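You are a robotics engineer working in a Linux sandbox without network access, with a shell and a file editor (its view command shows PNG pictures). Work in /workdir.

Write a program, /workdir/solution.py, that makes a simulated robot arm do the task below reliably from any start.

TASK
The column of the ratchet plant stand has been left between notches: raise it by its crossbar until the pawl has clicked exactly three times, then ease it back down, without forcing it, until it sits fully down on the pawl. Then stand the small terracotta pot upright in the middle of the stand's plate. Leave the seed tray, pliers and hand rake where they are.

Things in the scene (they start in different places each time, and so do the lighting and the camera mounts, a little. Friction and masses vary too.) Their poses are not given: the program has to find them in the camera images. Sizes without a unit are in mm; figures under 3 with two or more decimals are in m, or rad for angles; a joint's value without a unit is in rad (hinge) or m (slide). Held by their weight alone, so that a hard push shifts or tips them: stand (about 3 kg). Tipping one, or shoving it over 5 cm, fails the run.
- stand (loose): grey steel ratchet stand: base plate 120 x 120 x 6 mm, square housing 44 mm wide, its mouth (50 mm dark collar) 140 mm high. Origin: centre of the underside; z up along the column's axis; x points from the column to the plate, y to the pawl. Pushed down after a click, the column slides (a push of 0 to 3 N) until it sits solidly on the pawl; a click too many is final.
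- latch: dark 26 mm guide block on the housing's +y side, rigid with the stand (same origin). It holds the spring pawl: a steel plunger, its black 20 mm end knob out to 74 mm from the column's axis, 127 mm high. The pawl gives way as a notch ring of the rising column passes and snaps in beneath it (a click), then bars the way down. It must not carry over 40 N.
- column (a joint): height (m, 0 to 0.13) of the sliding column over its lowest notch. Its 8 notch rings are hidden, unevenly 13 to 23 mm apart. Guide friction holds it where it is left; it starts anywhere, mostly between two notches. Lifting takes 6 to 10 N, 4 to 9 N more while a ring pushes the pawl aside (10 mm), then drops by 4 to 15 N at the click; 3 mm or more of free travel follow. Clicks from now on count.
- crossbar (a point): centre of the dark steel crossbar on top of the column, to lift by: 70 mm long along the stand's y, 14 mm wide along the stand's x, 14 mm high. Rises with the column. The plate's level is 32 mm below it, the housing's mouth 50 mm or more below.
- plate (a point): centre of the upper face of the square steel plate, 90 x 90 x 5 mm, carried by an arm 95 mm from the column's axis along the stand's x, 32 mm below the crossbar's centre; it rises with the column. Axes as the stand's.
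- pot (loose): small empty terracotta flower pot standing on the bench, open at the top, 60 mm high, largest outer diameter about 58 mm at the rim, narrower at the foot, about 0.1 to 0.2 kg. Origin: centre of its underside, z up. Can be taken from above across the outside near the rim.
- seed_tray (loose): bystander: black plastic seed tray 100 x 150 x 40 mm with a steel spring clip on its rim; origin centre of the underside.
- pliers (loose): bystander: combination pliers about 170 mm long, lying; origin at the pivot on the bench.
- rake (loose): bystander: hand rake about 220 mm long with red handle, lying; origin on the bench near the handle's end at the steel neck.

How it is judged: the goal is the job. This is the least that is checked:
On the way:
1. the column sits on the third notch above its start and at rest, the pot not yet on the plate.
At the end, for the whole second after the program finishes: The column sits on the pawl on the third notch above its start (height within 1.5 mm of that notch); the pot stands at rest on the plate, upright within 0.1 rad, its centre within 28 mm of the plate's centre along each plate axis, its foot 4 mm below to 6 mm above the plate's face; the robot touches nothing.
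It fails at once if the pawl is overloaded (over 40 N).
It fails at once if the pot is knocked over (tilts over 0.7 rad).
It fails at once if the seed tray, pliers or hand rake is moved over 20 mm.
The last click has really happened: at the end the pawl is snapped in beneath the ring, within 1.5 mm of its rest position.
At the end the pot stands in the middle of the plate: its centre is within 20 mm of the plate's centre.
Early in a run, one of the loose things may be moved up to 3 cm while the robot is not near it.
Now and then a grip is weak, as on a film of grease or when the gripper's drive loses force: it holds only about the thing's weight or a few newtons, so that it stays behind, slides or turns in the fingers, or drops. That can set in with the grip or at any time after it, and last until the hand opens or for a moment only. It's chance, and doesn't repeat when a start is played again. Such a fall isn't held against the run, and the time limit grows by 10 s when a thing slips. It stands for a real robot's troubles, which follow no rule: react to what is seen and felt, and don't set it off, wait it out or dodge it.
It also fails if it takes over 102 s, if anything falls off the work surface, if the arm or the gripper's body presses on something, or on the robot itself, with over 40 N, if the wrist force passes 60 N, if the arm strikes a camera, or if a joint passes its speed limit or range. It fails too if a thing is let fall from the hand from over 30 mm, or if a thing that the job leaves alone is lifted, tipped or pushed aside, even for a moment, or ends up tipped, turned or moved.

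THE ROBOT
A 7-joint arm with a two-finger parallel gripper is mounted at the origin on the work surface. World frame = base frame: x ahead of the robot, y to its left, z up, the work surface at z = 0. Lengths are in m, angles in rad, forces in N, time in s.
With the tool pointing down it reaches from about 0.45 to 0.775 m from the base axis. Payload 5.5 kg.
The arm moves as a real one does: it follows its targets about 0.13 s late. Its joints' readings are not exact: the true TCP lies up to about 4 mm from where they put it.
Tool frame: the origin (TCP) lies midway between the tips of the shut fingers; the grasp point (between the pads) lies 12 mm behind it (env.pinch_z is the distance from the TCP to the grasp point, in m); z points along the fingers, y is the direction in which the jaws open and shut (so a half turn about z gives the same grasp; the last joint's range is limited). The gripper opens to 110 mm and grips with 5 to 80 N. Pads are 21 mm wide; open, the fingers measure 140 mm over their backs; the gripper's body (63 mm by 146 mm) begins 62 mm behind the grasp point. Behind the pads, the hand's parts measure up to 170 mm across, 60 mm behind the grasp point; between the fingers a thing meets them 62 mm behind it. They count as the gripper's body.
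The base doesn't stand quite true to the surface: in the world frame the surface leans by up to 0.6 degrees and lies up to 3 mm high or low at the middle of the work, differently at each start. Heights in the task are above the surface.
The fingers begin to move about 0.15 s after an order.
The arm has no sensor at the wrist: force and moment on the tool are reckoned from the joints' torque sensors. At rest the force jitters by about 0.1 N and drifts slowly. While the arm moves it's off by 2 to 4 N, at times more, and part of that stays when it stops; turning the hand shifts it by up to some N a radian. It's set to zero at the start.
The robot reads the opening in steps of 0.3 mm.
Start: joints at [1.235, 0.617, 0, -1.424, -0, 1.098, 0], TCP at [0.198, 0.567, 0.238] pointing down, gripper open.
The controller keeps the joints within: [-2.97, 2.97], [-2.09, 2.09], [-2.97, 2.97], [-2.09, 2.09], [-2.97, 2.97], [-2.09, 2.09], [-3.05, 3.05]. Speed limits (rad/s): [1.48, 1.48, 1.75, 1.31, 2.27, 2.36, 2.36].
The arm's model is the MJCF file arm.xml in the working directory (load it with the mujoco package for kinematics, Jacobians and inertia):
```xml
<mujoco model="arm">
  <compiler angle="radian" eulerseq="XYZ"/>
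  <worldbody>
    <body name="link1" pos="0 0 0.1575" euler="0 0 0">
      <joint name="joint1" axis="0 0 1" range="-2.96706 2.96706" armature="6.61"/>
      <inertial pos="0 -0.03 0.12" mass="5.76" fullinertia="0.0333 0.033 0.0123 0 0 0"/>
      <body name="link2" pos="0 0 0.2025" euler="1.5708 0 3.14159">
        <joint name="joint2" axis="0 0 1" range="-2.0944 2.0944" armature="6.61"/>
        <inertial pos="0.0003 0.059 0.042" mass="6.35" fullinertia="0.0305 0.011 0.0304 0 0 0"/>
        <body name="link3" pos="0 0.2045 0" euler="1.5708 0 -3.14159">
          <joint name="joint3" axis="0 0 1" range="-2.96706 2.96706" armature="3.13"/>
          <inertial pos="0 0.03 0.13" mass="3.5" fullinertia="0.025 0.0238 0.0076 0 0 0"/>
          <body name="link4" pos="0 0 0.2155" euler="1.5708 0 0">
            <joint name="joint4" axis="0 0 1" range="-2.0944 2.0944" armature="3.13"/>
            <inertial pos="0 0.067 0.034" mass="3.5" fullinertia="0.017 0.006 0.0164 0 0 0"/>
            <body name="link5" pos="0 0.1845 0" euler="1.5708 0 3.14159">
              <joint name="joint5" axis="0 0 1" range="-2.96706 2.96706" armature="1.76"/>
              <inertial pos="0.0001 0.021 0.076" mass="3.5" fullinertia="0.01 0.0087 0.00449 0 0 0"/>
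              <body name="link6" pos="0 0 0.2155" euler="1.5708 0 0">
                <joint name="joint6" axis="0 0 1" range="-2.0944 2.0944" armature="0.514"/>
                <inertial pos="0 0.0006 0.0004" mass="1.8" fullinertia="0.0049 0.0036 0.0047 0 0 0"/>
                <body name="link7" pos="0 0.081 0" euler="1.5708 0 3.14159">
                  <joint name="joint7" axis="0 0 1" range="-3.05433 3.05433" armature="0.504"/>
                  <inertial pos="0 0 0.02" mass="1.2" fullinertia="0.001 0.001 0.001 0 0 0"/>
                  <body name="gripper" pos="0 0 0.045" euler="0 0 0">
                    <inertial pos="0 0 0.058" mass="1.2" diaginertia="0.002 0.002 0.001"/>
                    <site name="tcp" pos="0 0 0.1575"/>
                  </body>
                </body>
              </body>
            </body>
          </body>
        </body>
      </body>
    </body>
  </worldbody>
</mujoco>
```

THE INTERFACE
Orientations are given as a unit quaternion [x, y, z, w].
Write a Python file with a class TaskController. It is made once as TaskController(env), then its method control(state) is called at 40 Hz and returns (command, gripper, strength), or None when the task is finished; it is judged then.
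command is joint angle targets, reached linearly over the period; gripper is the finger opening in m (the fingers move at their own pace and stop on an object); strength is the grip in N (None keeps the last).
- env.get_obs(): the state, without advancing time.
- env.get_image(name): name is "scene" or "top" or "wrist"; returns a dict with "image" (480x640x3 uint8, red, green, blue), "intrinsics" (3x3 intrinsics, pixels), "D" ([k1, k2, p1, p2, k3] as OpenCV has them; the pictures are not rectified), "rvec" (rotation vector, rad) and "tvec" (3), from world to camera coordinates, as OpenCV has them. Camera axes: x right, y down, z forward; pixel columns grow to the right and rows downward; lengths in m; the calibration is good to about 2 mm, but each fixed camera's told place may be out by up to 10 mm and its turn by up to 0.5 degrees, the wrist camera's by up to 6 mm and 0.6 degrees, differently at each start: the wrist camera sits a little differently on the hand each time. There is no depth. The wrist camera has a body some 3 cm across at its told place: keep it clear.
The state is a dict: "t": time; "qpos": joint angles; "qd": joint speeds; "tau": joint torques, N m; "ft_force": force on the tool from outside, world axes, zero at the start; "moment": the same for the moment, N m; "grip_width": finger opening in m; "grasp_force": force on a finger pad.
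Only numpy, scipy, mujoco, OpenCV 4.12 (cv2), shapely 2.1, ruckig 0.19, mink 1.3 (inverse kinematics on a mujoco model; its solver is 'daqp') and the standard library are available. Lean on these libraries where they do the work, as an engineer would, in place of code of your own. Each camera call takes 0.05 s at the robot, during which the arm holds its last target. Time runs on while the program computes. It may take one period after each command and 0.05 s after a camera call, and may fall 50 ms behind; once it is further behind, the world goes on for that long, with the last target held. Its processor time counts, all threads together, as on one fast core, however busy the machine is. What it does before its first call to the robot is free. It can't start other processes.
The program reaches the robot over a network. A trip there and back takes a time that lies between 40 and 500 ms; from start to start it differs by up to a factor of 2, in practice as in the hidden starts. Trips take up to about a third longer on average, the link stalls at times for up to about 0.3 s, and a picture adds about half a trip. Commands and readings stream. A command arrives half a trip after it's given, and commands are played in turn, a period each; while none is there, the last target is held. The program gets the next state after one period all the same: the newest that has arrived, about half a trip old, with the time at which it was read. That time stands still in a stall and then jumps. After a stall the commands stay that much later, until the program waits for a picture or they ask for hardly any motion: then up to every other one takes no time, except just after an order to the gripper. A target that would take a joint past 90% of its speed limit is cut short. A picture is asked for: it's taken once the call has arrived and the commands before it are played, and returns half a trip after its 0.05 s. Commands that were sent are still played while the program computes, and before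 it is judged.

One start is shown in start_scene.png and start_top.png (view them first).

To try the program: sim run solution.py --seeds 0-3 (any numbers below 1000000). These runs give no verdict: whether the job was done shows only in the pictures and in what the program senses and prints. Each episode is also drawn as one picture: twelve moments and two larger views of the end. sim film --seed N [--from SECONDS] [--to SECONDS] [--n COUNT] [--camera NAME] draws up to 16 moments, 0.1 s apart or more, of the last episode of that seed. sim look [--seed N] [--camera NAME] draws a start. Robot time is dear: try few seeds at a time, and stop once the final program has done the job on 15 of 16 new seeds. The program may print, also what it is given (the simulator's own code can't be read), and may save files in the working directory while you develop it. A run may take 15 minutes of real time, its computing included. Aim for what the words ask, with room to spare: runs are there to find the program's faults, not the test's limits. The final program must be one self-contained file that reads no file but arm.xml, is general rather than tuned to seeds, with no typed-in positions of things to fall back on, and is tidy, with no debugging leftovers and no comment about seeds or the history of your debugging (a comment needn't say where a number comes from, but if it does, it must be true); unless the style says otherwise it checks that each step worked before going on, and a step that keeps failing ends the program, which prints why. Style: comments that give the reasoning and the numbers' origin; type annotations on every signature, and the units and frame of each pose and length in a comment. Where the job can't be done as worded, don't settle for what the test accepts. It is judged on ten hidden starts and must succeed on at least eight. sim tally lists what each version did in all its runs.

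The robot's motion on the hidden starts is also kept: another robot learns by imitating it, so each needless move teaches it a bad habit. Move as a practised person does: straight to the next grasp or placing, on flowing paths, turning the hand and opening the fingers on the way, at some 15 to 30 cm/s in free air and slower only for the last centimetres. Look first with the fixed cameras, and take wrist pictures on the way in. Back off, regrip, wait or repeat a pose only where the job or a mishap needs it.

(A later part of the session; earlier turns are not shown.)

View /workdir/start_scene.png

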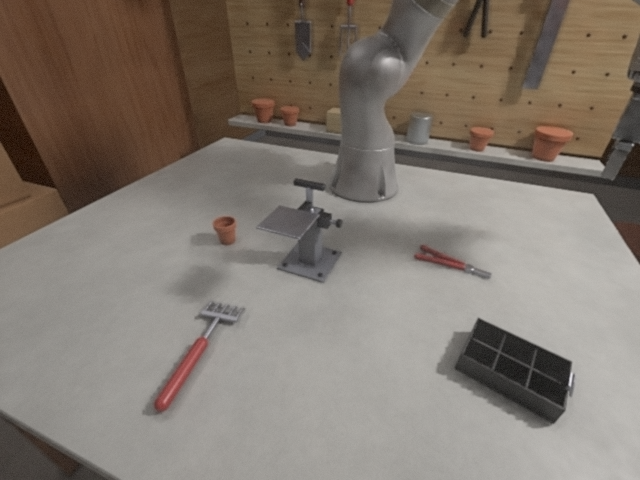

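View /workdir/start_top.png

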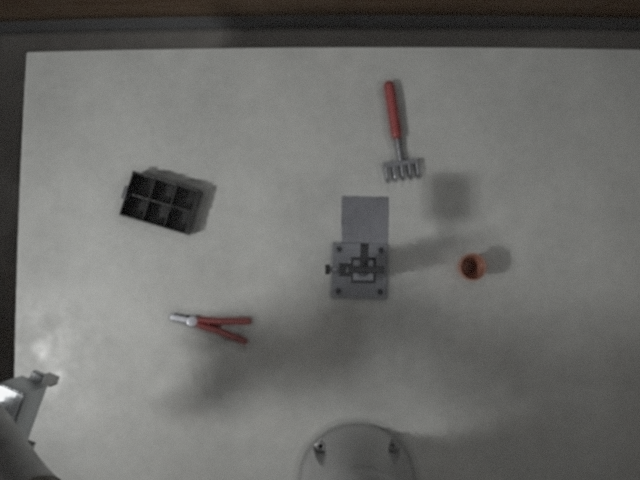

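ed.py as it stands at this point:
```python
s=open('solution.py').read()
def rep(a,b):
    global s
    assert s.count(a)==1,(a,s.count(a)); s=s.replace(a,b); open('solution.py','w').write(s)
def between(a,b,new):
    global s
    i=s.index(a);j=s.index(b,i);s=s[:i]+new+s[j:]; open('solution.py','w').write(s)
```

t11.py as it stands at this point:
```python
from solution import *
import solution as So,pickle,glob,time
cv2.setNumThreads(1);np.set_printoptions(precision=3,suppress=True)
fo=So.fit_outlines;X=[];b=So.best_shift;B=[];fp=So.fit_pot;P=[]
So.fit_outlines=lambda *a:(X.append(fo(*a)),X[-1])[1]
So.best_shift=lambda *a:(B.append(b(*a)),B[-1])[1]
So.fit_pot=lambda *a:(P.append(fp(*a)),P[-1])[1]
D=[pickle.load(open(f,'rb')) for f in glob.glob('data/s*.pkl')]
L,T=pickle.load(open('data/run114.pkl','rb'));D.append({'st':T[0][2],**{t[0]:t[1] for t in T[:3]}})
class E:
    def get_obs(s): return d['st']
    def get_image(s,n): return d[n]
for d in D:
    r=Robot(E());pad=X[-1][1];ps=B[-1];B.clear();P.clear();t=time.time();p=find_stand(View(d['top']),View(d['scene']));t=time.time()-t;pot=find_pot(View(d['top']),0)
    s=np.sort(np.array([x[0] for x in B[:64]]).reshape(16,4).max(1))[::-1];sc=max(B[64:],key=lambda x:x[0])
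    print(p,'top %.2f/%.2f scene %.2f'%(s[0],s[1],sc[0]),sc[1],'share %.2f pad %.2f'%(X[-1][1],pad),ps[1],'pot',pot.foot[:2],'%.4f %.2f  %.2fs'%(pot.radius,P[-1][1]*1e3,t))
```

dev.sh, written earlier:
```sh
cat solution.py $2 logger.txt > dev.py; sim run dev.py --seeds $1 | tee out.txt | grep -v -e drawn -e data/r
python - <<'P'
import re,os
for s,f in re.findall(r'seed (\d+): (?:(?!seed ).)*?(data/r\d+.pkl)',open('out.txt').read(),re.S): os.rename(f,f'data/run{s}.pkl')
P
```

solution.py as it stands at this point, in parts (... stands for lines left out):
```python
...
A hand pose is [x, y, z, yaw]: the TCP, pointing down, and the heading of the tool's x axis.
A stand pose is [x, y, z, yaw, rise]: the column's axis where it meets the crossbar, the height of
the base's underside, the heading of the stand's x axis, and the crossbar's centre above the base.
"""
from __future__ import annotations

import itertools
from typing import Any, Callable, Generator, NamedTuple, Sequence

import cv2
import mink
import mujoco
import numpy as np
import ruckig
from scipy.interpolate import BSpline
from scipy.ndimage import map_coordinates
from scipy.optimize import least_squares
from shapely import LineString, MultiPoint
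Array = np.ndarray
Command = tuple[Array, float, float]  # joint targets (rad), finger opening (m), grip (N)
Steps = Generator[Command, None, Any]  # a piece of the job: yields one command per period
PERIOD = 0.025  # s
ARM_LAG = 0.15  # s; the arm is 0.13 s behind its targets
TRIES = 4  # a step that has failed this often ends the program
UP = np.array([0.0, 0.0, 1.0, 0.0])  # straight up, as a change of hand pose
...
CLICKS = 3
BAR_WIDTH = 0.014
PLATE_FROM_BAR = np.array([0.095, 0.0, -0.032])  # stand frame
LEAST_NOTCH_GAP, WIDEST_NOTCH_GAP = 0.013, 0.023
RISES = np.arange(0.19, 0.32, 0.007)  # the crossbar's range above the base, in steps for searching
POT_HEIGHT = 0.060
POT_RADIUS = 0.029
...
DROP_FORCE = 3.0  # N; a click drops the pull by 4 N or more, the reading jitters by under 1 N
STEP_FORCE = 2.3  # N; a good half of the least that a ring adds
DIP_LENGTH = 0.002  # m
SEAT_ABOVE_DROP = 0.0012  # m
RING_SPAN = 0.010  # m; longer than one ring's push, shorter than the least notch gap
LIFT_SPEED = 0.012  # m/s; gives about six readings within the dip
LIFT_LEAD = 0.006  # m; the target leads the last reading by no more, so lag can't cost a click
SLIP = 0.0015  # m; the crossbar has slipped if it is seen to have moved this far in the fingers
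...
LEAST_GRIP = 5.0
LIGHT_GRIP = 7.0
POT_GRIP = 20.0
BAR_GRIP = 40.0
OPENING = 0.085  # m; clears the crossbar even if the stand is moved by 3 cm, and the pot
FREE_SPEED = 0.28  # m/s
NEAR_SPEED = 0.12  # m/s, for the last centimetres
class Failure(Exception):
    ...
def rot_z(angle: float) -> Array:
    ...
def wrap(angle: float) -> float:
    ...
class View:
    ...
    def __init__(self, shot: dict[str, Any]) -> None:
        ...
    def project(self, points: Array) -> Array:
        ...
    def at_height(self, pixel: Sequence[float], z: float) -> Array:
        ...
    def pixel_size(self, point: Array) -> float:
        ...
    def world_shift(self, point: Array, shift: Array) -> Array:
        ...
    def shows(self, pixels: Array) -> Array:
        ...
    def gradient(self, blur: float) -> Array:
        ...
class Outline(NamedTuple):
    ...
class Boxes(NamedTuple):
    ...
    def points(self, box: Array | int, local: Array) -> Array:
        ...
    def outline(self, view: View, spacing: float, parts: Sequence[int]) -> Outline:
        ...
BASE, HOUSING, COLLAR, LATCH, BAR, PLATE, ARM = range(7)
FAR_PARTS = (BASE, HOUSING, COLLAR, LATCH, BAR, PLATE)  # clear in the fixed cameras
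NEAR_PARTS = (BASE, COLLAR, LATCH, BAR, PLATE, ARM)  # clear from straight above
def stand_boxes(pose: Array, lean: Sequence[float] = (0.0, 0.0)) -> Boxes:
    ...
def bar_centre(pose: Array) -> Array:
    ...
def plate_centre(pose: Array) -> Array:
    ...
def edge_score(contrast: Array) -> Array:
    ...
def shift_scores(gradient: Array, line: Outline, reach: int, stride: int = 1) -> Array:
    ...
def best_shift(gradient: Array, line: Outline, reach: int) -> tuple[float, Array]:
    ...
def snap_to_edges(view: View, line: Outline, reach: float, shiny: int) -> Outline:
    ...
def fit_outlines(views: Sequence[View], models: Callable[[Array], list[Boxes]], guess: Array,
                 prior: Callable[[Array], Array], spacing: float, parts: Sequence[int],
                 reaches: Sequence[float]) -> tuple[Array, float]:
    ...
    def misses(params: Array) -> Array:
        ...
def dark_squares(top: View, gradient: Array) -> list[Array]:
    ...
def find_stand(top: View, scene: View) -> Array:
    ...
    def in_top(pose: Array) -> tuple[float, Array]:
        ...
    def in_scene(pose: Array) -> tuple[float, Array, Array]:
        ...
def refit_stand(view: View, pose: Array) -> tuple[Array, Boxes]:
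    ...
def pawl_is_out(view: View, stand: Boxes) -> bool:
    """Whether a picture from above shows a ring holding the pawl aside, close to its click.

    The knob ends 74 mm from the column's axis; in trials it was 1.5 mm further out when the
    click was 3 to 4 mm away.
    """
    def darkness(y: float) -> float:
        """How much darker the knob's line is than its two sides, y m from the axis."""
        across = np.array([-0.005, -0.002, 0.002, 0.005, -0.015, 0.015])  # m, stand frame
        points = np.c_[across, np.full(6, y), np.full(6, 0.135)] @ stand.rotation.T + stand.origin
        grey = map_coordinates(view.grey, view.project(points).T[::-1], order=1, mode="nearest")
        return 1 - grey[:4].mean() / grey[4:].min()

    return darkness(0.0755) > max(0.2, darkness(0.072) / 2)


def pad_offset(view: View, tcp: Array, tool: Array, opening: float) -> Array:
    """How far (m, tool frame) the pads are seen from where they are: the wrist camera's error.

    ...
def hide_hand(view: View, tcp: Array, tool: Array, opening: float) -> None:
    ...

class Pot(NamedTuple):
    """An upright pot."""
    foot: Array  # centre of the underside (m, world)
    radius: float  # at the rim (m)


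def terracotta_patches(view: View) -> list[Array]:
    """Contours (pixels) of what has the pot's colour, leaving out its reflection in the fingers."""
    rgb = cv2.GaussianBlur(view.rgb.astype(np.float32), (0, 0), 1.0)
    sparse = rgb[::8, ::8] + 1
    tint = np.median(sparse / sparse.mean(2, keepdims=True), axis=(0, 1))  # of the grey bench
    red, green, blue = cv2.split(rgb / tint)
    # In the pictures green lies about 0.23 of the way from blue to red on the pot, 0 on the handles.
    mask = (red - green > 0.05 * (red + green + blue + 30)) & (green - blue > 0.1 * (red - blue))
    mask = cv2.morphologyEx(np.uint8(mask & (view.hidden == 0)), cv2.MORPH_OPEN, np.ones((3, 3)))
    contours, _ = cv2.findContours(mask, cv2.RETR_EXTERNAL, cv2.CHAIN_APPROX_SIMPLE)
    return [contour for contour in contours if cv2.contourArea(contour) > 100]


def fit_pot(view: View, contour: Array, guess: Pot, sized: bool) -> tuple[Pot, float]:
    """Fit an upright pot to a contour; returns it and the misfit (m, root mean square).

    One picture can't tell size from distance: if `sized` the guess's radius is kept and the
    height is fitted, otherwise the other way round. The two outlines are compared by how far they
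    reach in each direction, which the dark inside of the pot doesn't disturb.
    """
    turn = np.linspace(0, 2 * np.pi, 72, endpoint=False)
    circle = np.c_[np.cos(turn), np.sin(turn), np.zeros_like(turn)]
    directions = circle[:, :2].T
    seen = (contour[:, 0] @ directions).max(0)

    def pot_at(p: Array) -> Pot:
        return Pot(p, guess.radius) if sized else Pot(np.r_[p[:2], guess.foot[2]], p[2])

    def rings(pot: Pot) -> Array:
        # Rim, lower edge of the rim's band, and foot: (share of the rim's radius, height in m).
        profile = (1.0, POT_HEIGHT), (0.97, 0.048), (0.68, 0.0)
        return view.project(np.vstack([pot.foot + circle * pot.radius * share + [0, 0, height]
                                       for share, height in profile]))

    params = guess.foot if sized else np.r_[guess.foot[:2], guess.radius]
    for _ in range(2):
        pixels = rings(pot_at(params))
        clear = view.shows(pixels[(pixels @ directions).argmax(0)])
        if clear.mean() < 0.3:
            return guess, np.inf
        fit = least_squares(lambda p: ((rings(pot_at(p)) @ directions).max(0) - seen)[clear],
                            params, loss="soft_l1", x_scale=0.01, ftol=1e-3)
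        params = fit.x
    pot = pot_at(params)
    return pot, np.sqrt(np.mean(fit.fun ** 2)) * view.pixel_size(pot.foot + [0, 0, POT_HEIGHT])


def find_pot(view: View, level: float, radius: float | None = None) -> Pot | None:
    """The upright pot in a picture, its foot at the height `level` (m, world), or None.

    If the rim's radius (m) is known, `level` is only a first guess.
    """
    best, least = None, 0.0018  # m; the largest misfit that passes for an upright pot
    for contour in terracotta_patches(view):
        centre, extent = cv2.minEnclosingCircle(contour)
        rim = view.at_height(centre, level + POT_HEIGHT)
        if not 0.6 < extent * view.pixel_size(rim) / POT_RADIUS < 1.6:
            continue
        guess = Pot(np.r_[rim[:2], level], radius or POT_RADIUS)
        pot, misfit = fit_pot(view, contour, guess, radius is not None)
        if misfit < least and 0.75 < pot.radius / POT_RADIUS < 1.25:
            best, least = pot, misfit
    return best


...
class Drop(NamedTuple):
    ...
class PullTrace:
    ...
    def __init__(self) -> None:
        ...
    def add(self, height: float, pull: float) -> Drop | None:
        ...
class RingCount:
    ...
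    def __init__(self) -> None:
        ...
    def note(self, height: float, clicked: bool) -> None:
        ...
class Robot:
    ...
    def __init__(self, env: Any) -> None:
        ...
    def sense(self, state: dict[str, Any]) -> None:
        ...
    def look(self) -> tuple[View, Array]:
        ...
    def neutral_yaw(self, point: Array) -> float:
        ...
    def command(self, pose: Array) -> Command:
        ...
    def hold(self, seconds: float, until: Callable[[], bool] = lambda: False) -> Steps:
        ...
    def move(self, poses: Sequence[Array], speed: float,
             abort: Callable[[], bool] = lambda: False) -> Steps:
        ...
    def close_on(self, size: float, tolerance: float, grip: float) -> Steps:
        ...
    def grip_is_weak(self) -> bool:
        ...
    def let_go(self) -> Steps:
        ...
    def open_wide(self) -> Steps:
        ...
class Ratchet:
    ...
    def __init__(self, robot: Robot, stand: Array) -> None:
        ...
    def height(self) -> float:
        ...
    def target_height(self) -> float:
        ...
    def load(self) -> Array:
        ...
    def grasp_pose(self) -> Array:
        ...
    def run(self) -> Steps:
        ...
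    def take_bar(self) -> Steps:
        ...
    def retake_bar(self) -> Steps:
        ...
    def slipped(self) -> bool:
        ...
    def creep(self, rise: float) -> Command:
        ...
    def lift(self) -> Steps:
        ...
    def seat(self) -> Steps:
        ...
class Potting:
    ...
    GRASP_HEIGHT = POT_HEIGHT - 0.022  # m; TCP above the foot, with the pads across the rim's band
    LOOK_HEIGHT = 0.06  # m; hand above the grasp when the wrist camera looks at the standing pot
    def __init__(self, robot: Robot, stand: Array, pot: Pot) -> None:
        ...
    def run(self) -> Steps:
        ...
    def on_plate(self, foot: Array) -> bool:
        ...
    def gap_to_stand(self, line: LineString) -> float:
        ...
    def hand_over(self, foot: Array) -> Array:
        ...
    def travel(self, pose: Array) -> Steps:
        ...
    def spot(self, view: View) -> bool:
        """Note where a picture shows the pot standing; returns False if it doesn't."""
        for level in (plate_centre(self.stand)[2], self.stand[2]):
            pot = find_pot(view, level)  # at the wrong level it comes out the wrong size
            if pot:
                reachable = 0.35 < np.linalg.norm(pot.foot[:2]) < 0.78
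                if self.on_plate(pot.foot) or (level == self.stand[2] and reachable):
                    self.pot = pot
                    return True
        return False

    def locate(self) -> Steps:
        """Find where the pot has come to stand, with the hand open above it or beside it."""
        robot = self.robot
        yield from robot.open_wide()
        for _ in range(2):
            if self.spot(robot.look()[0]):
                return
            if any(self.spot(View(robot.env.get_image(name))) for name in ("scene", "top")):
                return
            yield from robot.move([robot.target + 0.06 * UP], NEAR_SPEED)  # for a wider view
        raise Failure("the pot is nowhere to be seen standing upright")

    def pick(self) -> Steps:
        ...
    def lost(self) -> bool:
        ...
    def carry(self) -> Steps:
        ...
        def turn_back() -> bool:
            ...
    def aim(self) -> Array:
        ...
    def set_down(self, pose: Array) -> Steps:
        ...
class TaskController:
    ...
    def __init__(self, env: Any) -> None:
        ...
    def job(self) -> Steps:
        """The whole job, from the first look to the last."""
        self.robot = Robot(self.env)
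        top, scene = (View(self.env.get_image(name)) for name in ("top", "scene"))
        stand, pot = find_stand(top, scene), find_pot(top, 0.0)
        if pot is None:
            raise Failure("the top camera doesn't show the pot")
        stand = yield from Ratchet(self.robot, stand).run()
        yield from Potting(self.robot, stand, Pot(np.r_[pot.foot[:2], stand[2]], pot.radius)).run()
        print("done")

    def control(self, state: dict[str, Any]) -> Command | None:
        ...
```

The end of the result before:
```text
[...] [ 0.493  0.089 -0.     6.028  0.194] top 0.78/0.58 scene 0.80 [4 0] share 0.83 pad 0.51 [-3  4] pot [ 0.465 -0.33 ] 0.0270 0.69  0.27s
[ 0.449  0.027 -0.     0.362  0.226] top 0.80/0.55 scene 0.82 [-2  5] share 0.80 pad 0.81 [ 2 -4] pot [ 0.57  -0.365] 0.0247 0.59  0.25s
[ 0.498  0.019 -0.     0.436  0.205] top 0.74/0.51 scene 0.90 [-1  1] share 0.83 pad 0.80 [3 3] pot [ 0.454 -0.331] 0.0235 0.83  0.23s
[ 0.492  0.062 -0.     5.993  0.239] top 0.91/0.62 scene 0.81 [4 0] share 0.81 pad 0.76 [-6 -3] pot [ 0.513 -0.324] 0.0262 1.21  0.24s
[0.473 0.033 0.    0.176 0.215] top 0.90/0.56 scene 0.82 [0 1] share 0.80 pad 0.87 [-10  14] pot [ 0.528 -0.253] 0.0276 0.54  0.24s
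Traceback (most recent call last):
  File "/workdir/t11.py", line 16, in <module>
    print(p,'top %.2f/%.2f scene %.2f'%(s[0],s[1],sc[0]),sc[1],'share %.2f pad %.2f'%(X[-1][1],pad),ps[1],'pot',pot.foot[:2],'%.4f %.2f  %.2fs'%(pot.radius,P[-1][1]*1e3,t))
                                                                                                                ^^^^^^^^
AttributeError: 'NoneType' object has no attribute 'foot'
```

```bash
cd /workdir; cat > t12.py <<'E'
from solution import *
import solution as So,pickle,glob
fp=So.fit_pot;P=[];So.fit_pot=lambda *a:(P.append(fp(*a)),P[-1])[1]
T=[]
for f in glob.glob('data/s*.pkl'):
    d=pickle.load(open(f,'rb'));v=View(d['top']);P.clear();p=find_pot(v,0);o=[(round(float(x[0].radius),4),round(float(x[1])*1e3,2)) for x in P];q=find_pot(View(d['scene']),0)
    print(f,o,p is not None,q and (round(float(q.radius),4),p and (1e3*(q.foot-p.foot)).round()))
    c=v.project((p or q).foot+[0,0,.05]).astype(int);im=cv2.resize(v.rgb[:,:,::-1],None,fx=4,fy=4)
    cv2.drawContours(im,[k*4+2 for k in terracotta_patches(v)],-1,(0,255,0));T.append(im[c[1]*4-100:c[1]*4+100,c[0]*4-100:c[0]*4+100])
cv2.imwrite('pics/a.png',cv2.convertScaleAbs(np.vstack([np.hstack(T[i:i+7]) for i in range(0,28,7)]),alpha=1.5))
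E
python t12.py
```

View /workdir/pics/a.png

```text
data/s_45841.pkl [(0.0273, 0.54)] True (0.0266, array([4., 1., 0.]))
data/s5.pkl [(0.0266, 0.68)] True (0.0274, array([ 9., -8.,  0.]))
data/s_47262.pkl [(0.0272, 0.58)] True (0.0279, array([  7., -23.,   0.]))
data/s_41193.pkl [(0.0249, 0.43), (0.0565, 2.01), (0.0403, 2.53), (0.0487, 2.25)] True (0.0256, array([5., 9., 0.]))
data/s_82420.pkl [(0.0264, 0.59)] True (0.0268, array([-4., -2.,  0.]))
data/s_88381.pkl [(0.0239, 1.12)] True (0.0279, array([-17.,   6.,   0.]))
data/s_92105.pkl [(0.026, 0.62)] True (0.0264, array([-3.,  8.,  0.]))
data/s6.pkl [(0.0253, 0.67)] True (0.0269, array([ 1., -2.,  0.]))
data/s_87302.pkl [(0.0268, 0.65)] True (0.0279, array([ -8., -13.,   0.]))
data/s7.pkl [(0.0273, 0.56)] True (0.0262, array([-6.,  8.,  0.]))
data/s_98085.pkl [(0.0264, 0.92)] True (0.0281, array([-14.,   3.,   0.]))
data/s_89192.pkl [(0.0263, 0.83)] True (0.027, array([-10.,  -6.,   0.]))
data/s_24572.pkl [(0.027, 0.69)] True (0.0267, array([-1., 15.,  0.]))
data/s_21941.pkl [(0.0247, 0.59)] True (0.027, array([17., 10.,  0.]))
data/s_46643.pkl [(0.0235, 0.83)] True (0.0243, array([6., 9., 0.]))
data/s_81468.pkl [(0.0262, 1.21)] True (0.0273, array([-4.,  2.,  0.]))
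data/s_37081.pkl [(0.0276, 0.54)] True (0.0269, array([4., 5., 0.]))
data/s_44920.pkl [] False (0.027, None)
data/s3.pkl [(0.026, 0.67)] True (0.026, array([ 8., 18.,  0.]))
data/s1.pkl [(0.0255, 1.02)] True (0.0265, array([20., -6.,  0.]))
data/s_12082.pkl [(0.0265, 0.68)] True (0.0279, array([ -7., -15.,   0.]))
data/s0.pkl [(0.0257, 0.57)] True (0.0246, array([-9., -7.,  0.]))
data/s4.pkl [(0.0262, 0.77)] True (0.0266, array([ -8., -18.,   0.]))
data/s_72699.pkl [(0.0263, 0.52)] True (0.0268, array([-1., 23.,  0.]))
data/s2.pkl [(0.0277, 0.8)] True (0.0267, array([ 1., 15.,  0.]))
data/s_51279.pkl [(0.0268, 0.51)] True (0.0262, array([ 9., 10.,  0.]))
data/s_95398.pkl [(0.0243, 0.78)] True (0.0262, array([ 8., -1.,  0.]))
data/s_59767.pkl [(0.0261, 0.83)] True (0.0265, array([7., 9., 0.]))
```

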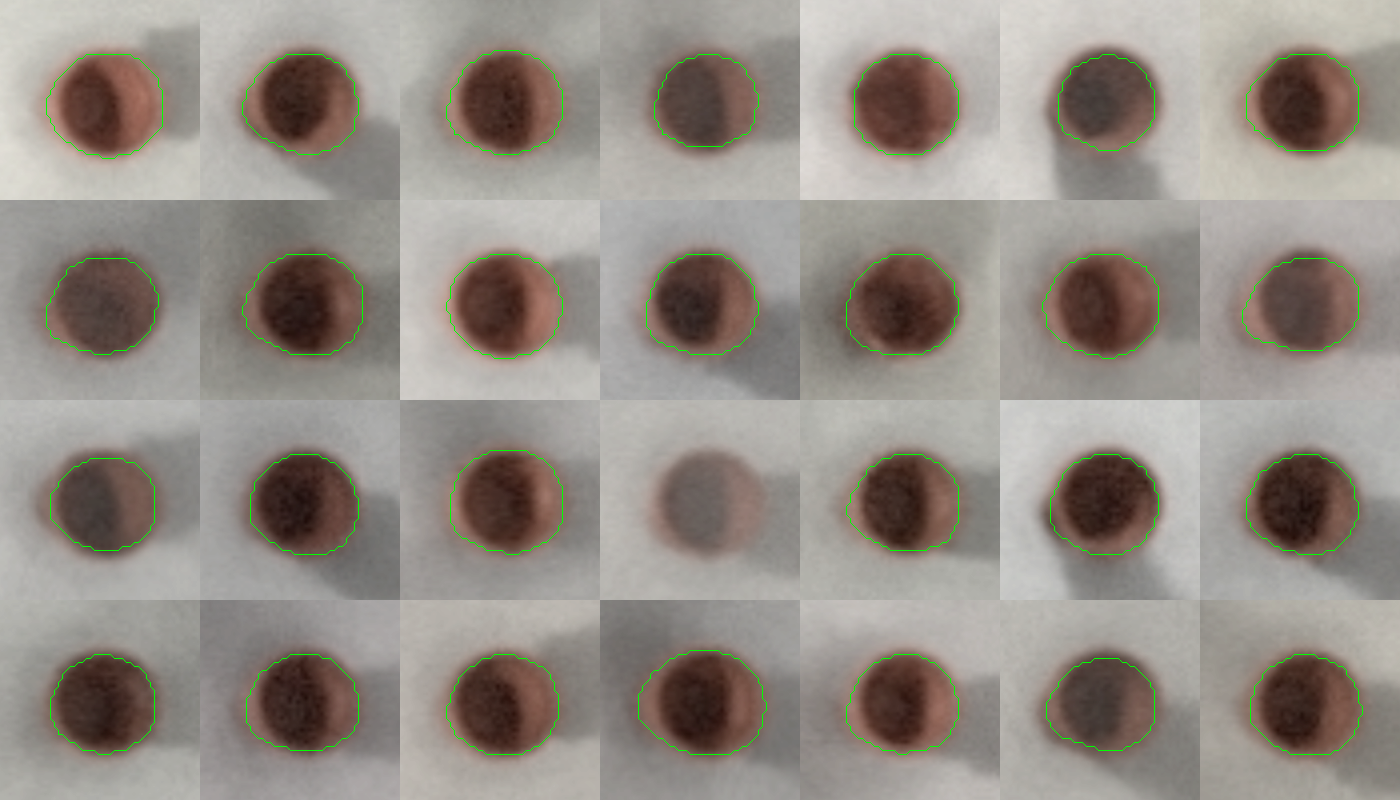

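```bash
cd /workdir; python - <<'E'
from ed import *
rep('''def terracotta_patches(view: View) -> list[Array]:
    """Contours (pixels) of what has the pot's colour, leaving out its reflection in the fingers."""
''','''def terracotta_patches(view: View) -> Iterator[list[Array]]:
    """Contours (pixels) of what has the pot's colour, leaving out its reflection in the fingers.

    Glare can wash the colour out, so each further list admits a paler one.
    """
''')
between("    mask = (red - green >","def fit_pot",'''    allowed = (green - blue > 0.1 * (red - blue)) & (view.hidden == 0)
    redness = (red - green) / (red + green + blue + 30)
    for least in (0.05, 0.025, 0.012):
        mask = cv2.morphologyEx(np.uint8(allowed & (redness > least)), cv2.MORPH_OPEN, np.ones((3, 3)))
        contours, _ = cv2.findContours(mask, cv2.RETR_EXTERNAL, cv2.CHAIN_APPROX_SIMPLE)
        yield [contour for contour in contours if cv2.contourArea(contour) > 100]


''')
between("    best, least = None, 0.0018","\n\n# ------",'''    for contours in terracotta_patches(view):
        best, least = None, 0.0018  # m; the largest misfit that passes for an upright pot
        for contour in contours:
            centre, extent = cv2.minEnclosingCircle(contour)
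            rim = view.at_height(centre, level + POT_HEIGHT)
            in_reach = 0.35 < np.linalg.norm(rim[:2]) < 0.8  # not one of the pots on the shelf
            if in_reach and 0.6 < extent * view.pixel_size(rim) / POT_RADIUS < 1.6:
                guess = Pot(np.r_[rim[:2], level], radius or POT_RADIUS)
                pot, misfit = fit_pot(view, contour, guess, radius is not None)
                if misfit < least and 0.75 < pot.radius / POT_RADIUS < 1.25:
                    best, least = pot, misfit
        if best:
            return best
    return None
''')
between("        for level in (plate_centre","    def locate",'''        bench = self.stand[2]
        for level in (plate_centre(self.stand)[2], bench):
            pot = find_pot(view, level)  # at the wrong level it comes out the wrong size
            if pot and (level == bench or self.on_plate(pot.foot)):
                self.pot = pot
                return True
        return False

''')
rep("find_pot(top, 0.0)\n","find_pot(top, 0.0) or find_pot(scene, 0.0)\n")
rep("the top camera doesn't show the pot","the fixed cameras don't show the pot")
rep("Generator, NamedTuple","Generator, Iterator, NamedTuple")
rep("max(0.2, darkness","max(0.13, darkness")
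rep("line, 24)","line, 26)");rep("line, 16)","line, 20)")
E
OMP_NUM_THREADS=1 python t11.py | tail -13; sim run solution.py --seeds 300-307 | tee v1.txt | grep -v drawn
```

```text
[0.473 0.033 0.    0.176 0.215] top 0.90/0.56 scene 0.82 [0 1] share 0.80 pad 0.87 [-10  14] pot [ 0.528 -0.253] 0.0276 0.54  0.22s
[ 0.518  0.09  -0.     0.139  0.218] top 0.83/0.53 scene 0.82 [0 0] share 0.78 pad 0.67 [6 5] pot [ 0.541 -0.253] 0.0277 0.80  0.32s
[ 0.445 -0.001  0.     0.08   0.202] top 0.85/0.59 scene 0.78 [3 5] share 0.74 pad 0.82 [-1  3] pot [ 0.512 -0.349] 0.0260 0.67  0.35s
[ 0.482  0.122 -0.     0.398  0.216] top 0.81/0.54 scene 0.77 [-7  2] share 0.75 pad 0.79 [-12   9] pot [ 0.551 -0.293] 0.0255 1.02  0.34s
[0.52  0.081 0.    0.085 0.243] top 0.90/0.64 scene 0.78 [-6 -2] share 0.78 pad 0.81 [ 8 -7] pot [ 0.521 -0.298] 0.0265 0.68  0.35s
[0.5   0.01  0.    5.845 0.247] top 0.81/0.64 scene 0.78 [ 0 -4] share 0.72 pad 0.81 [ 4 11] pot [ 0.53  -0.267] 0.0257 0.57  0.25s
[ 0.522  0.049 -0.     5.901  0.236] top 0.89/0.61 scene 0.79 [-1 -4] share 0.77 pad 0.75 [ 1 -2] pot [ 0.547 -0.333] 0.0262 0.77  0.34s
[ 0.504  0.057 -0.     0.11   0.194] top 0.83/0.56 scene 0.76 [10  1] share 0.80 pad 0.80 [ 8 12] pot [ 0.505 -0.318] 0.0263 0.52  0.31s
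[ 0.462  0.017 -0.     5.911  0.236] top 0.95/0.60 scene 0.85 [3 0] share 0.81 pad 0.84 [ 0 14] pot [ 0.479 -0.351] 0.0277 0.80  0.23s
[ 0.475  0.022 -0.     0.133  0.217] top 0.81/0.56 scene 0.67 [3 3] share 0.74 pad 0.81 [-3 -3] pot [ 0.563 -0.291] 0.0268 0.51  0.30s
[ 0.494  0.077 -0.     6.196  0.224] top 0.83/0.54 scene 0.77 [-2  5] share 0.82 pad 0.78 [2 7] pot [ 0.556 -0.344] 0.0243 0.78  0.23s
[ 0.523 -0.016 -0.     0.31   0.229] top 0.79/0.56 scene 0.74 [1 3] share 0.72 pad 0.80 [-2 -3] pot [ 0.506 -0.281] 0.0261 0.83  0.24s
[ 0.496 -0.018  0.     0.19   0.239] top 0.88/0.56 scene 0.73 [6 2] share 0.83 pad 0.79 [0 6] pot [ 0.496 -0.305] 0.0267 0.90  0.23s
seed 300: ran (25.62 s, 0.36 s of it while the program computed)
  peaks (forces smoothed over 0.04 s; joint_speed as a share of its limit): {'wrist_N': 14.11, 'joint_speed': 0.41}
  printed:
    holding the crossbar at 244.1 mm
    click 1 with the crossbar at 251.0 mm
    click 2 with the crossbar at 264.2 mm
    click 3 with the crossbar at 278.2 mm
    the column sits on the pawl, crossbar at 279.5 mm
    the grip on the pot is failing: putting it back
    the pot stands 407 mm from the middle of the plate
    the pot stands 1 mm from the middle of the plate
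    done
seed 301: ran (22.72 s, 0.35 s of it while the program computed)
  peaks (forces smoothed over 0.04 s; joint_speed as a share of its limit): {'wrist_N': 14.28, 'joint_speed': 0.43}
  printed:
    holding the crossbar at 252.2 mm
    click 1 with the crossbar at 262.4 mm
    click 2 with the crossbar at 276.3 mm
    click 3 with the crossbar at 289.5 mm
    the column sits on the pawl, crossbar at 290.6 mm
    the pot stands 1 mm from the middle of the plate
    done
seed 302: ran (23.15 s, 0.45 s of it while the program computed)
  peaks (forces smoothed over 0.04 s; joint_speed as a share of its limit): {'wrist_N': 13.52, 'joint_speed': 0.39}
  printed:
    holding the crossbar at 200.9 mm
    click 1 with the crossbar at 206.6 mm
    click 2 with the crossbar at 227.6 mm
    click 3 with the crossbar at 250.6 mm
    the column sits on the pawl, crossbar at 252.0 mm
    the pot stands 1 mm from the middle of the plate
    done
seed 303: ran (21.72 s, 0.37 s of it while the program computed)
  peaks (forces smoothed over 0.04 s; joint_speed as a share of its limit): {'wrist_N': 13.49, 'joint_speed': 0.44}
  printed:
    holding the crossbar at 245.5 mm
    click 1 with the crossbar at 250.2 mm
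    click 2 with the crossbar at 263.1 mm
    click 3 with the crossbar at 277.2 mm
    the column sits on the pawl, crossbar at 278.7 mm
    the pot stands 1 mm from the middle of the plate
    done
seed 304: ran (24.08 s, 0.23 s of it while the program computed)
  peaks (forces smoothed over 0.04 s; joint_speed as a share of its limit): {'wrist_N': 14.33, 'joint_speed': 0.39}
  printed:
    holding the crossbar at 202.3 mm
    click 1 with the crossbar at 208.8 mm
    click 2 with the crossbar at 229.8 mm
    click 3 with the crossbar at 253.0 mm
    the column sits on the pawl, crossbar at 254.4 mm
    the pot stands 1 mm from the middle of the plate
    done
seed 305: ran (23.77 s, 0.29 s of it while the program computed)
  peaks (forces smoothed over 0.04 s; joint_speed as a share of its limit): {'wrist_N': 13.32, 'joint_speed': 0.4}
  printed:
    holding the crossbar at 192.8 mm
    click 1 with the crossbar at 204.9 mm
    click 2 with the crossbar at 225.3 mm
    click 3 with the crossbar at 248.8 mm
    the column sits on the pawl, crossbar at 250.3 mm
    the pot stands 1 mm from the middle of the plate
    done
seed 306: ran (22.76 s, 0.44 s of it while the program computed)
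  peaks (forces smoothed over 0.04 s; joint_speed as a share of its limit): {'wrist_N': 14.2, 'joint_speed': 0.44}
  printed:
    holding the crossbar at 259.7 mm
    click 1 with the crossbar at 266.6 mm
    click 2 with the crossbar at 280.7 mm
    click 3 with the crossbar at 293.6 mm
    the column sits on the pawl, crossbar at 295.2 mm
    the pot stands 1 mm from the middle of the plate
    done
seed 307: ran (23.84 s, 0.38 s of it while the program computed)
  peaks (forces smoothed over 0.04 s; joint_speed as a share of its limit): {'wrist_N': 13.88, 'joint_speed': 0.4}
  printed:
    holding the crossbar at 198.8 mm
    click 1 with the crossbar at 205.4 mm
    click 2 with the crossbar at 226.3 mm
    click 3 with the crossbar at 249.4 mm
    the column sits on the pawl, crossbar at 250.8 mm
    the pot stands 1 mm from the middle of the plate
    done
8 run
```

```bash
cd /workdir; sim run solution.py --seeds 308-315 | tee v2.txt | grep -v drawn; for s in 110 114; do sim run solution.py --seeds $s | grep -v drawn; done; python - <<'E'
import re,cv2,numpy as np
F=re.findall(r'picture: (\S+)',open('v1.txt').read()+open('v2.txt').read());T=[];print(len(F))
for f in F:
    im=cv2.imread(f);T.append(np.hstack([np.vstack([im[50:225,50:300],im[500:675,950:1200]]),im[750:1100,160:420]]))
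T+=[T[0]*0]*(16-len(T))
cv2.imwrite('pics/a.png',np.vstack([np.hstack(T[i:i+4]) for i in range(0,16,4)]))
E
```

View /workdir/pics/a.png

```text
seed 308: ran (24.15 s, 0.36 s of it while the program computed)
  peaks (forces smoothed over 0.04 s; joint_speed as a share of its limit): {'wrist_N': 13.35, 'joint_speed': 0.41}
  printed:
    holding the crossbar at 207.3 mm
    click 1 with the crossbar at 227.1 mm
    click 2 with the crossbar at 249.9 mm
    click 3 with the crossbar at 263.0 mm
    the column sits on the pawl, crossbar at 264.4 mm
    the pot stands 1 mm from the middle of the plate
    done
seed 309: ran (22.96 s, 0.35 s of it while the program computed)
  peaks (forces smoothed over 0.04 s; joint_speed as a share of its limit): {'wrist_N': 14.82, 'joint_speed': 0.44}
  printed:
    a ring is already holding the pawl aside
    holding the crossbar at 206.8 mm
    click 1 with the crossbar at 207.5 mm
    click 2 with the crossbar at 227.8 mm
    click 3 with the crossbar at 250.6 mm
    the column sits on the pawl, crossbar at 252.1 mm
    the pot stands 1 mm from the middle of the plate
    done
seed 310: ran (25.63 s, 0.4 s of it while the program computed)
  peaks (forces smoothed over 0.04 s; joint_speed as a share of its limit): {'wrist_N': 13.86, 'joint_speed': 0.39}
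  printed:
    holding the crossbar at 205.9 mm
    click 1 with the crossbar at 225.5 mm
    click 2 with the crossbar at 248.5 mm
    click 3 with the crossbar at 261.7 mm
    the column sits on the pawl, crossbar at 263.0 mm
    the pot stands 1 mm from the middle of the plate
    done
seed 311: ran (23.68 s, 0.48 s of it while the program computed)
  peaks (forces smoothed over 0.04 s; joint_speed as a share of its limit): {'wrist_N': 14.44, 'joint_speed': 0.43}
  printed:
    holding the crossbar at 196.6 mm
    click 1 with the crossbar at 204.6 mm
    click 2 with the crossbar at 225.5 mm
    click 3 with the crossbar at 248.6 mm
    the column sits on the pawl, crossbar at 249.9 mm
    the pot stands 1 mm from the middle of the plate
    done
seed 312: ran (23.78 s, 0.45 s of it while the program computed)
  peaks (forces smoothed over 0.04 s; joint_speed as a share of its limit): {'wrist_N': 13.82, 'joint_speed': 0.43}
  printed:
    holding the crossbar at 230.3 mm
    click 1 with the crossbar at 251.5 mm
    click 2 with the crossbar at 264.8 mm
    click 3 with the crossbar at 278.6 mm
    the column sits on the pawl, crossbar at 280.2 mm
    the pot stands 1 mm from the middle of the plate
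    done
seed 313: ran (23.55 s, 0.45 s of it while the program computed)
  peaks (forces smoothed over 0.04 s; joint_speed as a share of its limit): {'wrist_N': 13.71, 'joint_speed': 0.41}
  printed:
    holding the crossbar at 230.1 mm
    click 1 with the crossbar at 247.0 mm
    click 2 with the crossbar at 260.1 mm
    click 3 with the crossbar at 274.1 mm
    the column sits on the pawl, crossbar at 275.4 mm
    the pot stands 0 mm from the middle of the plate
    done
seed 314: ran (23.64 s, 0.45 s of it while the program computed)
  peaks (forces smoothed over 0.04 s; joint_speed as a share of its limit): {'wrist_N': 13.97, 'joint_speed': 0.39}
  printed:
    holding the crossbar at 198.3 mm
    click 1 with the crossbar at 206.5 mm
    click 2 with the crossbar at 227.5 mm
    click 3 with the crossbar at 250.5 mm
    the column sits on the pawl, crossbar at 252.0 mm
    the pot stands 0 mm from the middle of the plate
    done
seed 315: ran (22.28 s, 0.53 s of it while the program computed)
  peaks (forces smoothed over 0.04 s; joint_speed as a share of its limit): {'wrist_N': 14.44, 'joint_speed': 0.39}
  printed:
    holding the crossbar at 258.3 mm
    click 1 with the crossbar at 264.9 mm
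    click 2 with the crossbar at 279.0 mm
    click 3 with the crossbar at 291.9 mm
    the column sits on the pawl, crossbar at 293.2 mm
    the pot stands 2 mm from the middle of the plate
    done
8 run
seed 110: ran (23.4 s, 0.56 s of it while the program computed)
  peaks (forces smoothed over 0.04 s; joint_speed as a share of its limit): {'wrist_N': 13.53, 'joint_speed': 0.41}
  printed:
    a ring is already holding the pawl aside
    holding the crossbar at 207.0 mm
    click 1 with the crossbar at 207.6 mm
    click 2 with the crossbar at 228.2 mm
    click 3 with the crossbar at 251.2 mm
    the column sits on the pawl, crossbar at 252.6 mm
    the pot stands 0 mm from the middle of the plate
    done
1 run
seed 114: ran (22.08 s, 0.38 s of it while the program computed)
  peaks (forces smoothed over 0.04 s; joint_speed as a share of its limit): {'wrist_N': 13.41, 'joint_speed': 0.43}
  printed:
    holding the crossbar at 230.9 mm
    click 1 with the crossbar at 248.3 mm
    click 2 with the crossbar at 261.3 mm
    click 3 with the crossbar at 275.4 mm
    the column sits on the pawl, crossbar at 276.6 mm
    the pot stands 2 mm from the middle of the plate
    done
1 run
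16
```

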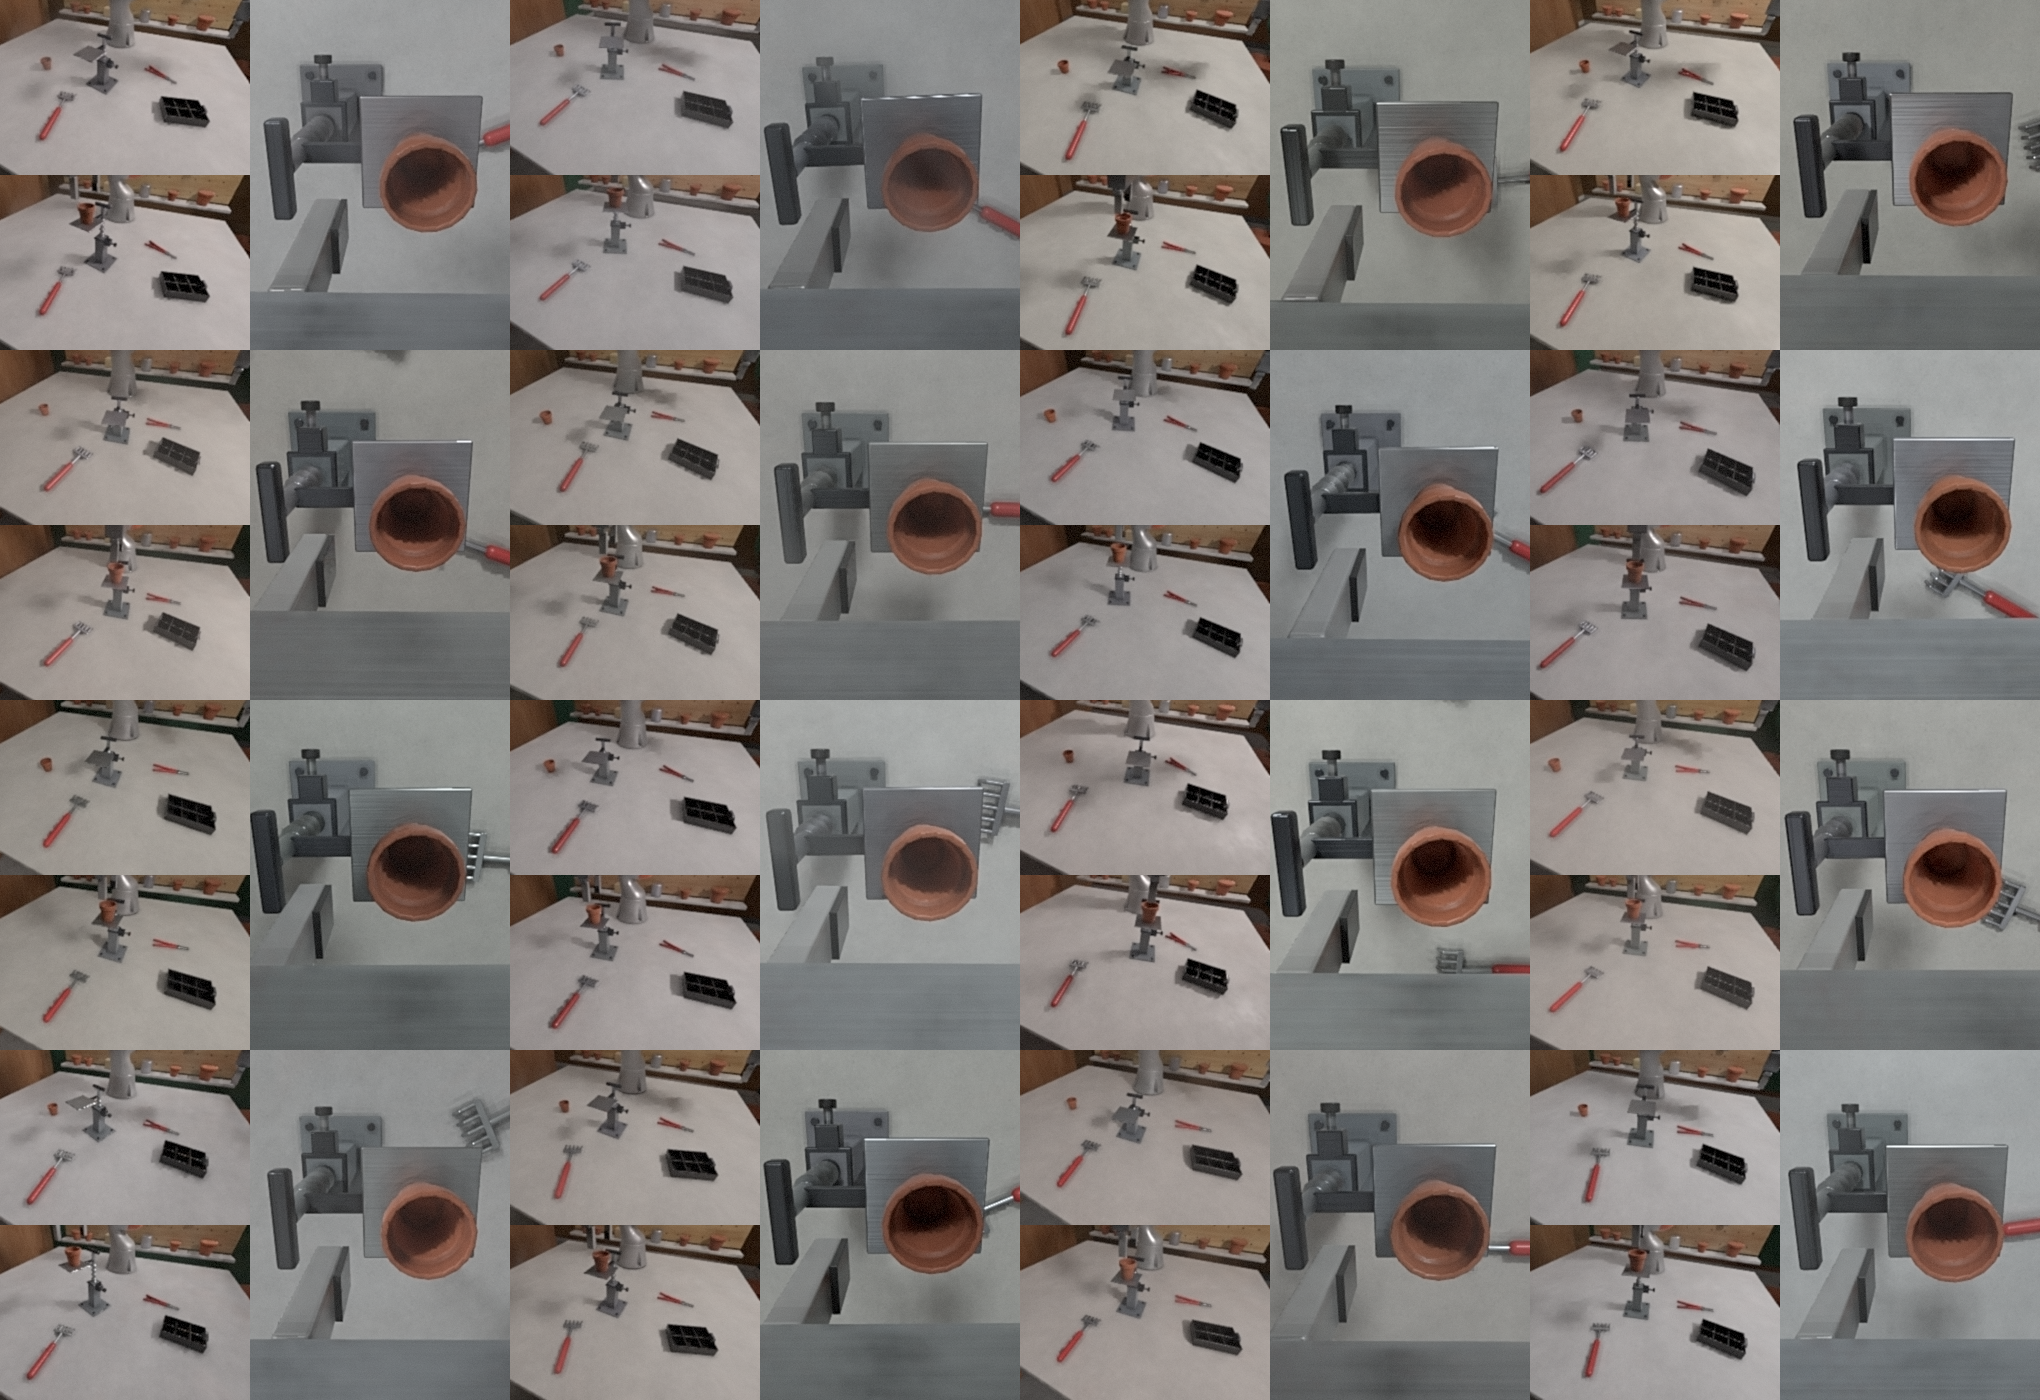

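```bash
cd /workdir; sim tally; sed -n 1,66p solution.py; grep -n -i -E "seed|pickle|open\(|debug" solution.py; python - <<'E'
import ast
t=ast.parse(open('solution.py').read());used={n.id for n in ast.walk(t) if isinstance(n,ast.Name) and isinstance(n.ctx,ast.Load)}
print('unannotated',[n.name for n in ast.walk(t) if isinstance(n,ast.FunctionDef) and (n.returns is None or any(a.annotation is None and a.arg!='self' for a in n.args.args))])
print('unused',[a.asname or a.name for n in t.body if isinstance(n,(ast.Import,ast.ImportFrom)) for a in n.names if (a.asname or a.name) not in used],{n.id for n in ast.walk(t) if isinstance(n,ast.Name)}-used)
E
mkdir -p dev && mv t[0-9]*.py probe*.py vis.py mot.py plot.py show.py ed*.py mc*.py dev.py dev.sh *.txt data dev/; ls
```

```text
version 1, probe0.py: 28 runs, on seeds 0-7,200-219; peak wrist force 0 N, highest fall 0 mm, largest shift of a thing to be left alone 0 mm
version 2, probe1.py: 4 runs, on seeds 0-3; peak wrist force 4 N, highest fall 0 mm, largest shift of a thing to be left alone 0 mm
version 3, probe2.py: 3 runs, on seeds 1-3; peak wrist force 32 N, highest fall 0 mm, largest shift of a thing to be left alone 0 mm
version 4, dev.py: 4 runs, on seeds 0-3; peak wrist force 15 N, highest fall 0 mm, largest shift of a thing to be left alone 0 mm
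version 5, dev.py: 6 runs, on seeds 4-9; peak wrist force 19 N, highest fall 0 mm, largest shift of a thing to be left alone 0 mm
version 6, dev.py: 4 runs, on seeds 1-4; peak wrist force 14 N, highest fall 0 mm, largest shift of a thing to be left alone 0 mm
version 7, dev.py: 2 runs, on seeds 1-2; peak wrist force 14 N, highest fall 0 mm, largest shift of a thing to be left alone 0 mm
version 8, solution.py: 16 runs, on seeds 100-115; peak wrist force 15 N, highest fall 0 mm, largest shift of a thing to be left alone 0 mm
version 9, dev.py: 2 runs, on seeds 110,114; peak wrist force 14 N, highest fall 0 mm, largest shift of a thing to be left alone 0 mm
version 10, solution.py as it stands: 18 runs, on seeds 110,114,300-315; peak wrist force 15 N, highest fall 0 mm, largest shift of a thing to be left alone 0 mm
"""Raise a ratchet stand by three clicks, seat it on its pawl, and stand a pot on its plate.

The stand and the pot are found by fitting their outlines to the pictures, first from the fixed
cameras and then from the wrist. The clicks, the seat and the pot's touch-down are felt.

Units are m, rad, N and s, and positions are in the world frame, unless a comment says otherwise.
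A hand pose is [x, y, z, yaw]: the TCP, pointing down, and the heading of the tool's x axis.
A stand pose is [x, y, z, yaw, rise]: the column's axis where it meets the crossbar, the height of
the base's underside, the heading of the stand's x axis, and the crossbar's centre above the base.
"""
from __future__ import annotations

import itertools
from typing import Any, Callable, Generator, Iterator, NamedTuple, Sequence

import cv2
import mink
import mujoco
import numpy as np
import ruckig
from scipy.interpolate import BSpline
from scipy.ndimage import map_coordinates
from scipy.optimize import least_squares
from shapely import LineString, MultiPoint

Array = np.ndarray
Command = tuple[Array, float, float]  # joint targets (rad), finger opening (m), grip (N)
Steps = Generator[Command, None, Any]  # a piece of the job: yields one command per period

PERIOD = 0.025  # s
ARM_LAG = 0.15  # s; the arm is 0.13 s behind its targets
TRIES = 4  # a step that has failed this often ends the program
UP = np.array([0.0, 0.0, 1.0, 0.0])  # straight up, as a change of hand pose

# Sizes from the task (m).
CLICKS = 3
BAR_WIDTH = 0.014
PLATE_FROM_BAR = np.array([0.095, 0.0, -0.032])  # stand frame
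LEAST_NOTCH_GAP, WIDEST_NOTCH_GAP = 0.013, 0.023
RISES = np.arange(0.19, 0.32, 0.007)  # the crossbar's range above the base, in steps for searching
POT_HEIGHT = 0.060
POT_RADIUS = 0.029

# The ratchet as felt in trial lifts: a ring adds 4.5 N for 7 mm, the pull then dips almost to
# nothing and is back at the free level 2 mm on. The seat is 1.2 mm above where the pull first falls.
DROP_FORCE = 3.0  # N; a click drops the pull by 4 N or more, the reading jitters by under 1 N
STEP_FORCE = 2.3  # N; a good half of the least that a ring adds
DIP_LENGTH = 0.002  # m
SEAT_ABOVE_DROP = 0.0012  # m
RING_SPAN = 0.010  # m; longer than one ring's push, shorter than the least notch gap
LIFT_SPEED = 0.012  # m/s; gives about six readings within the dip
LIFT_LEAD = 0.006  # m; the target leads the last reading by no more, so lag can't cost a click
SLIP = 0.0015  # m; the crossbar has slipped if it is seen to have moved this far in the fingers

# Grips (N). In trials the crossbar began to slide in the pads under twice the gripping force, so
# a light grip limits what the hand can put on the pawl however late the readings come.
LEAST_GRIP = 5.0
LIGHT_GRIP = 7.0
POT_GRIP = 20.0
BAR_GRIP = 40.0
OPENING = 0.085  # m; clears the crossbar even if the stand is moved by 3 cm, and the pot

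FREE_SPEED = 0.28  # m/s
NEAR_SPEED = 0.12  # m/s, for the last centimetres


306:    # The seed tray passes for a dark square too. The whole outline tells the two apart and shows
unannotated []
unused ['annotations'] {'GRASP_HEIGHT', 'LOOK_HEIGHT', 'origin', '_', 'fell', 'dipped'}
arm.xml
dev
pics
solution.py
start_scene.png
start_top.png
```

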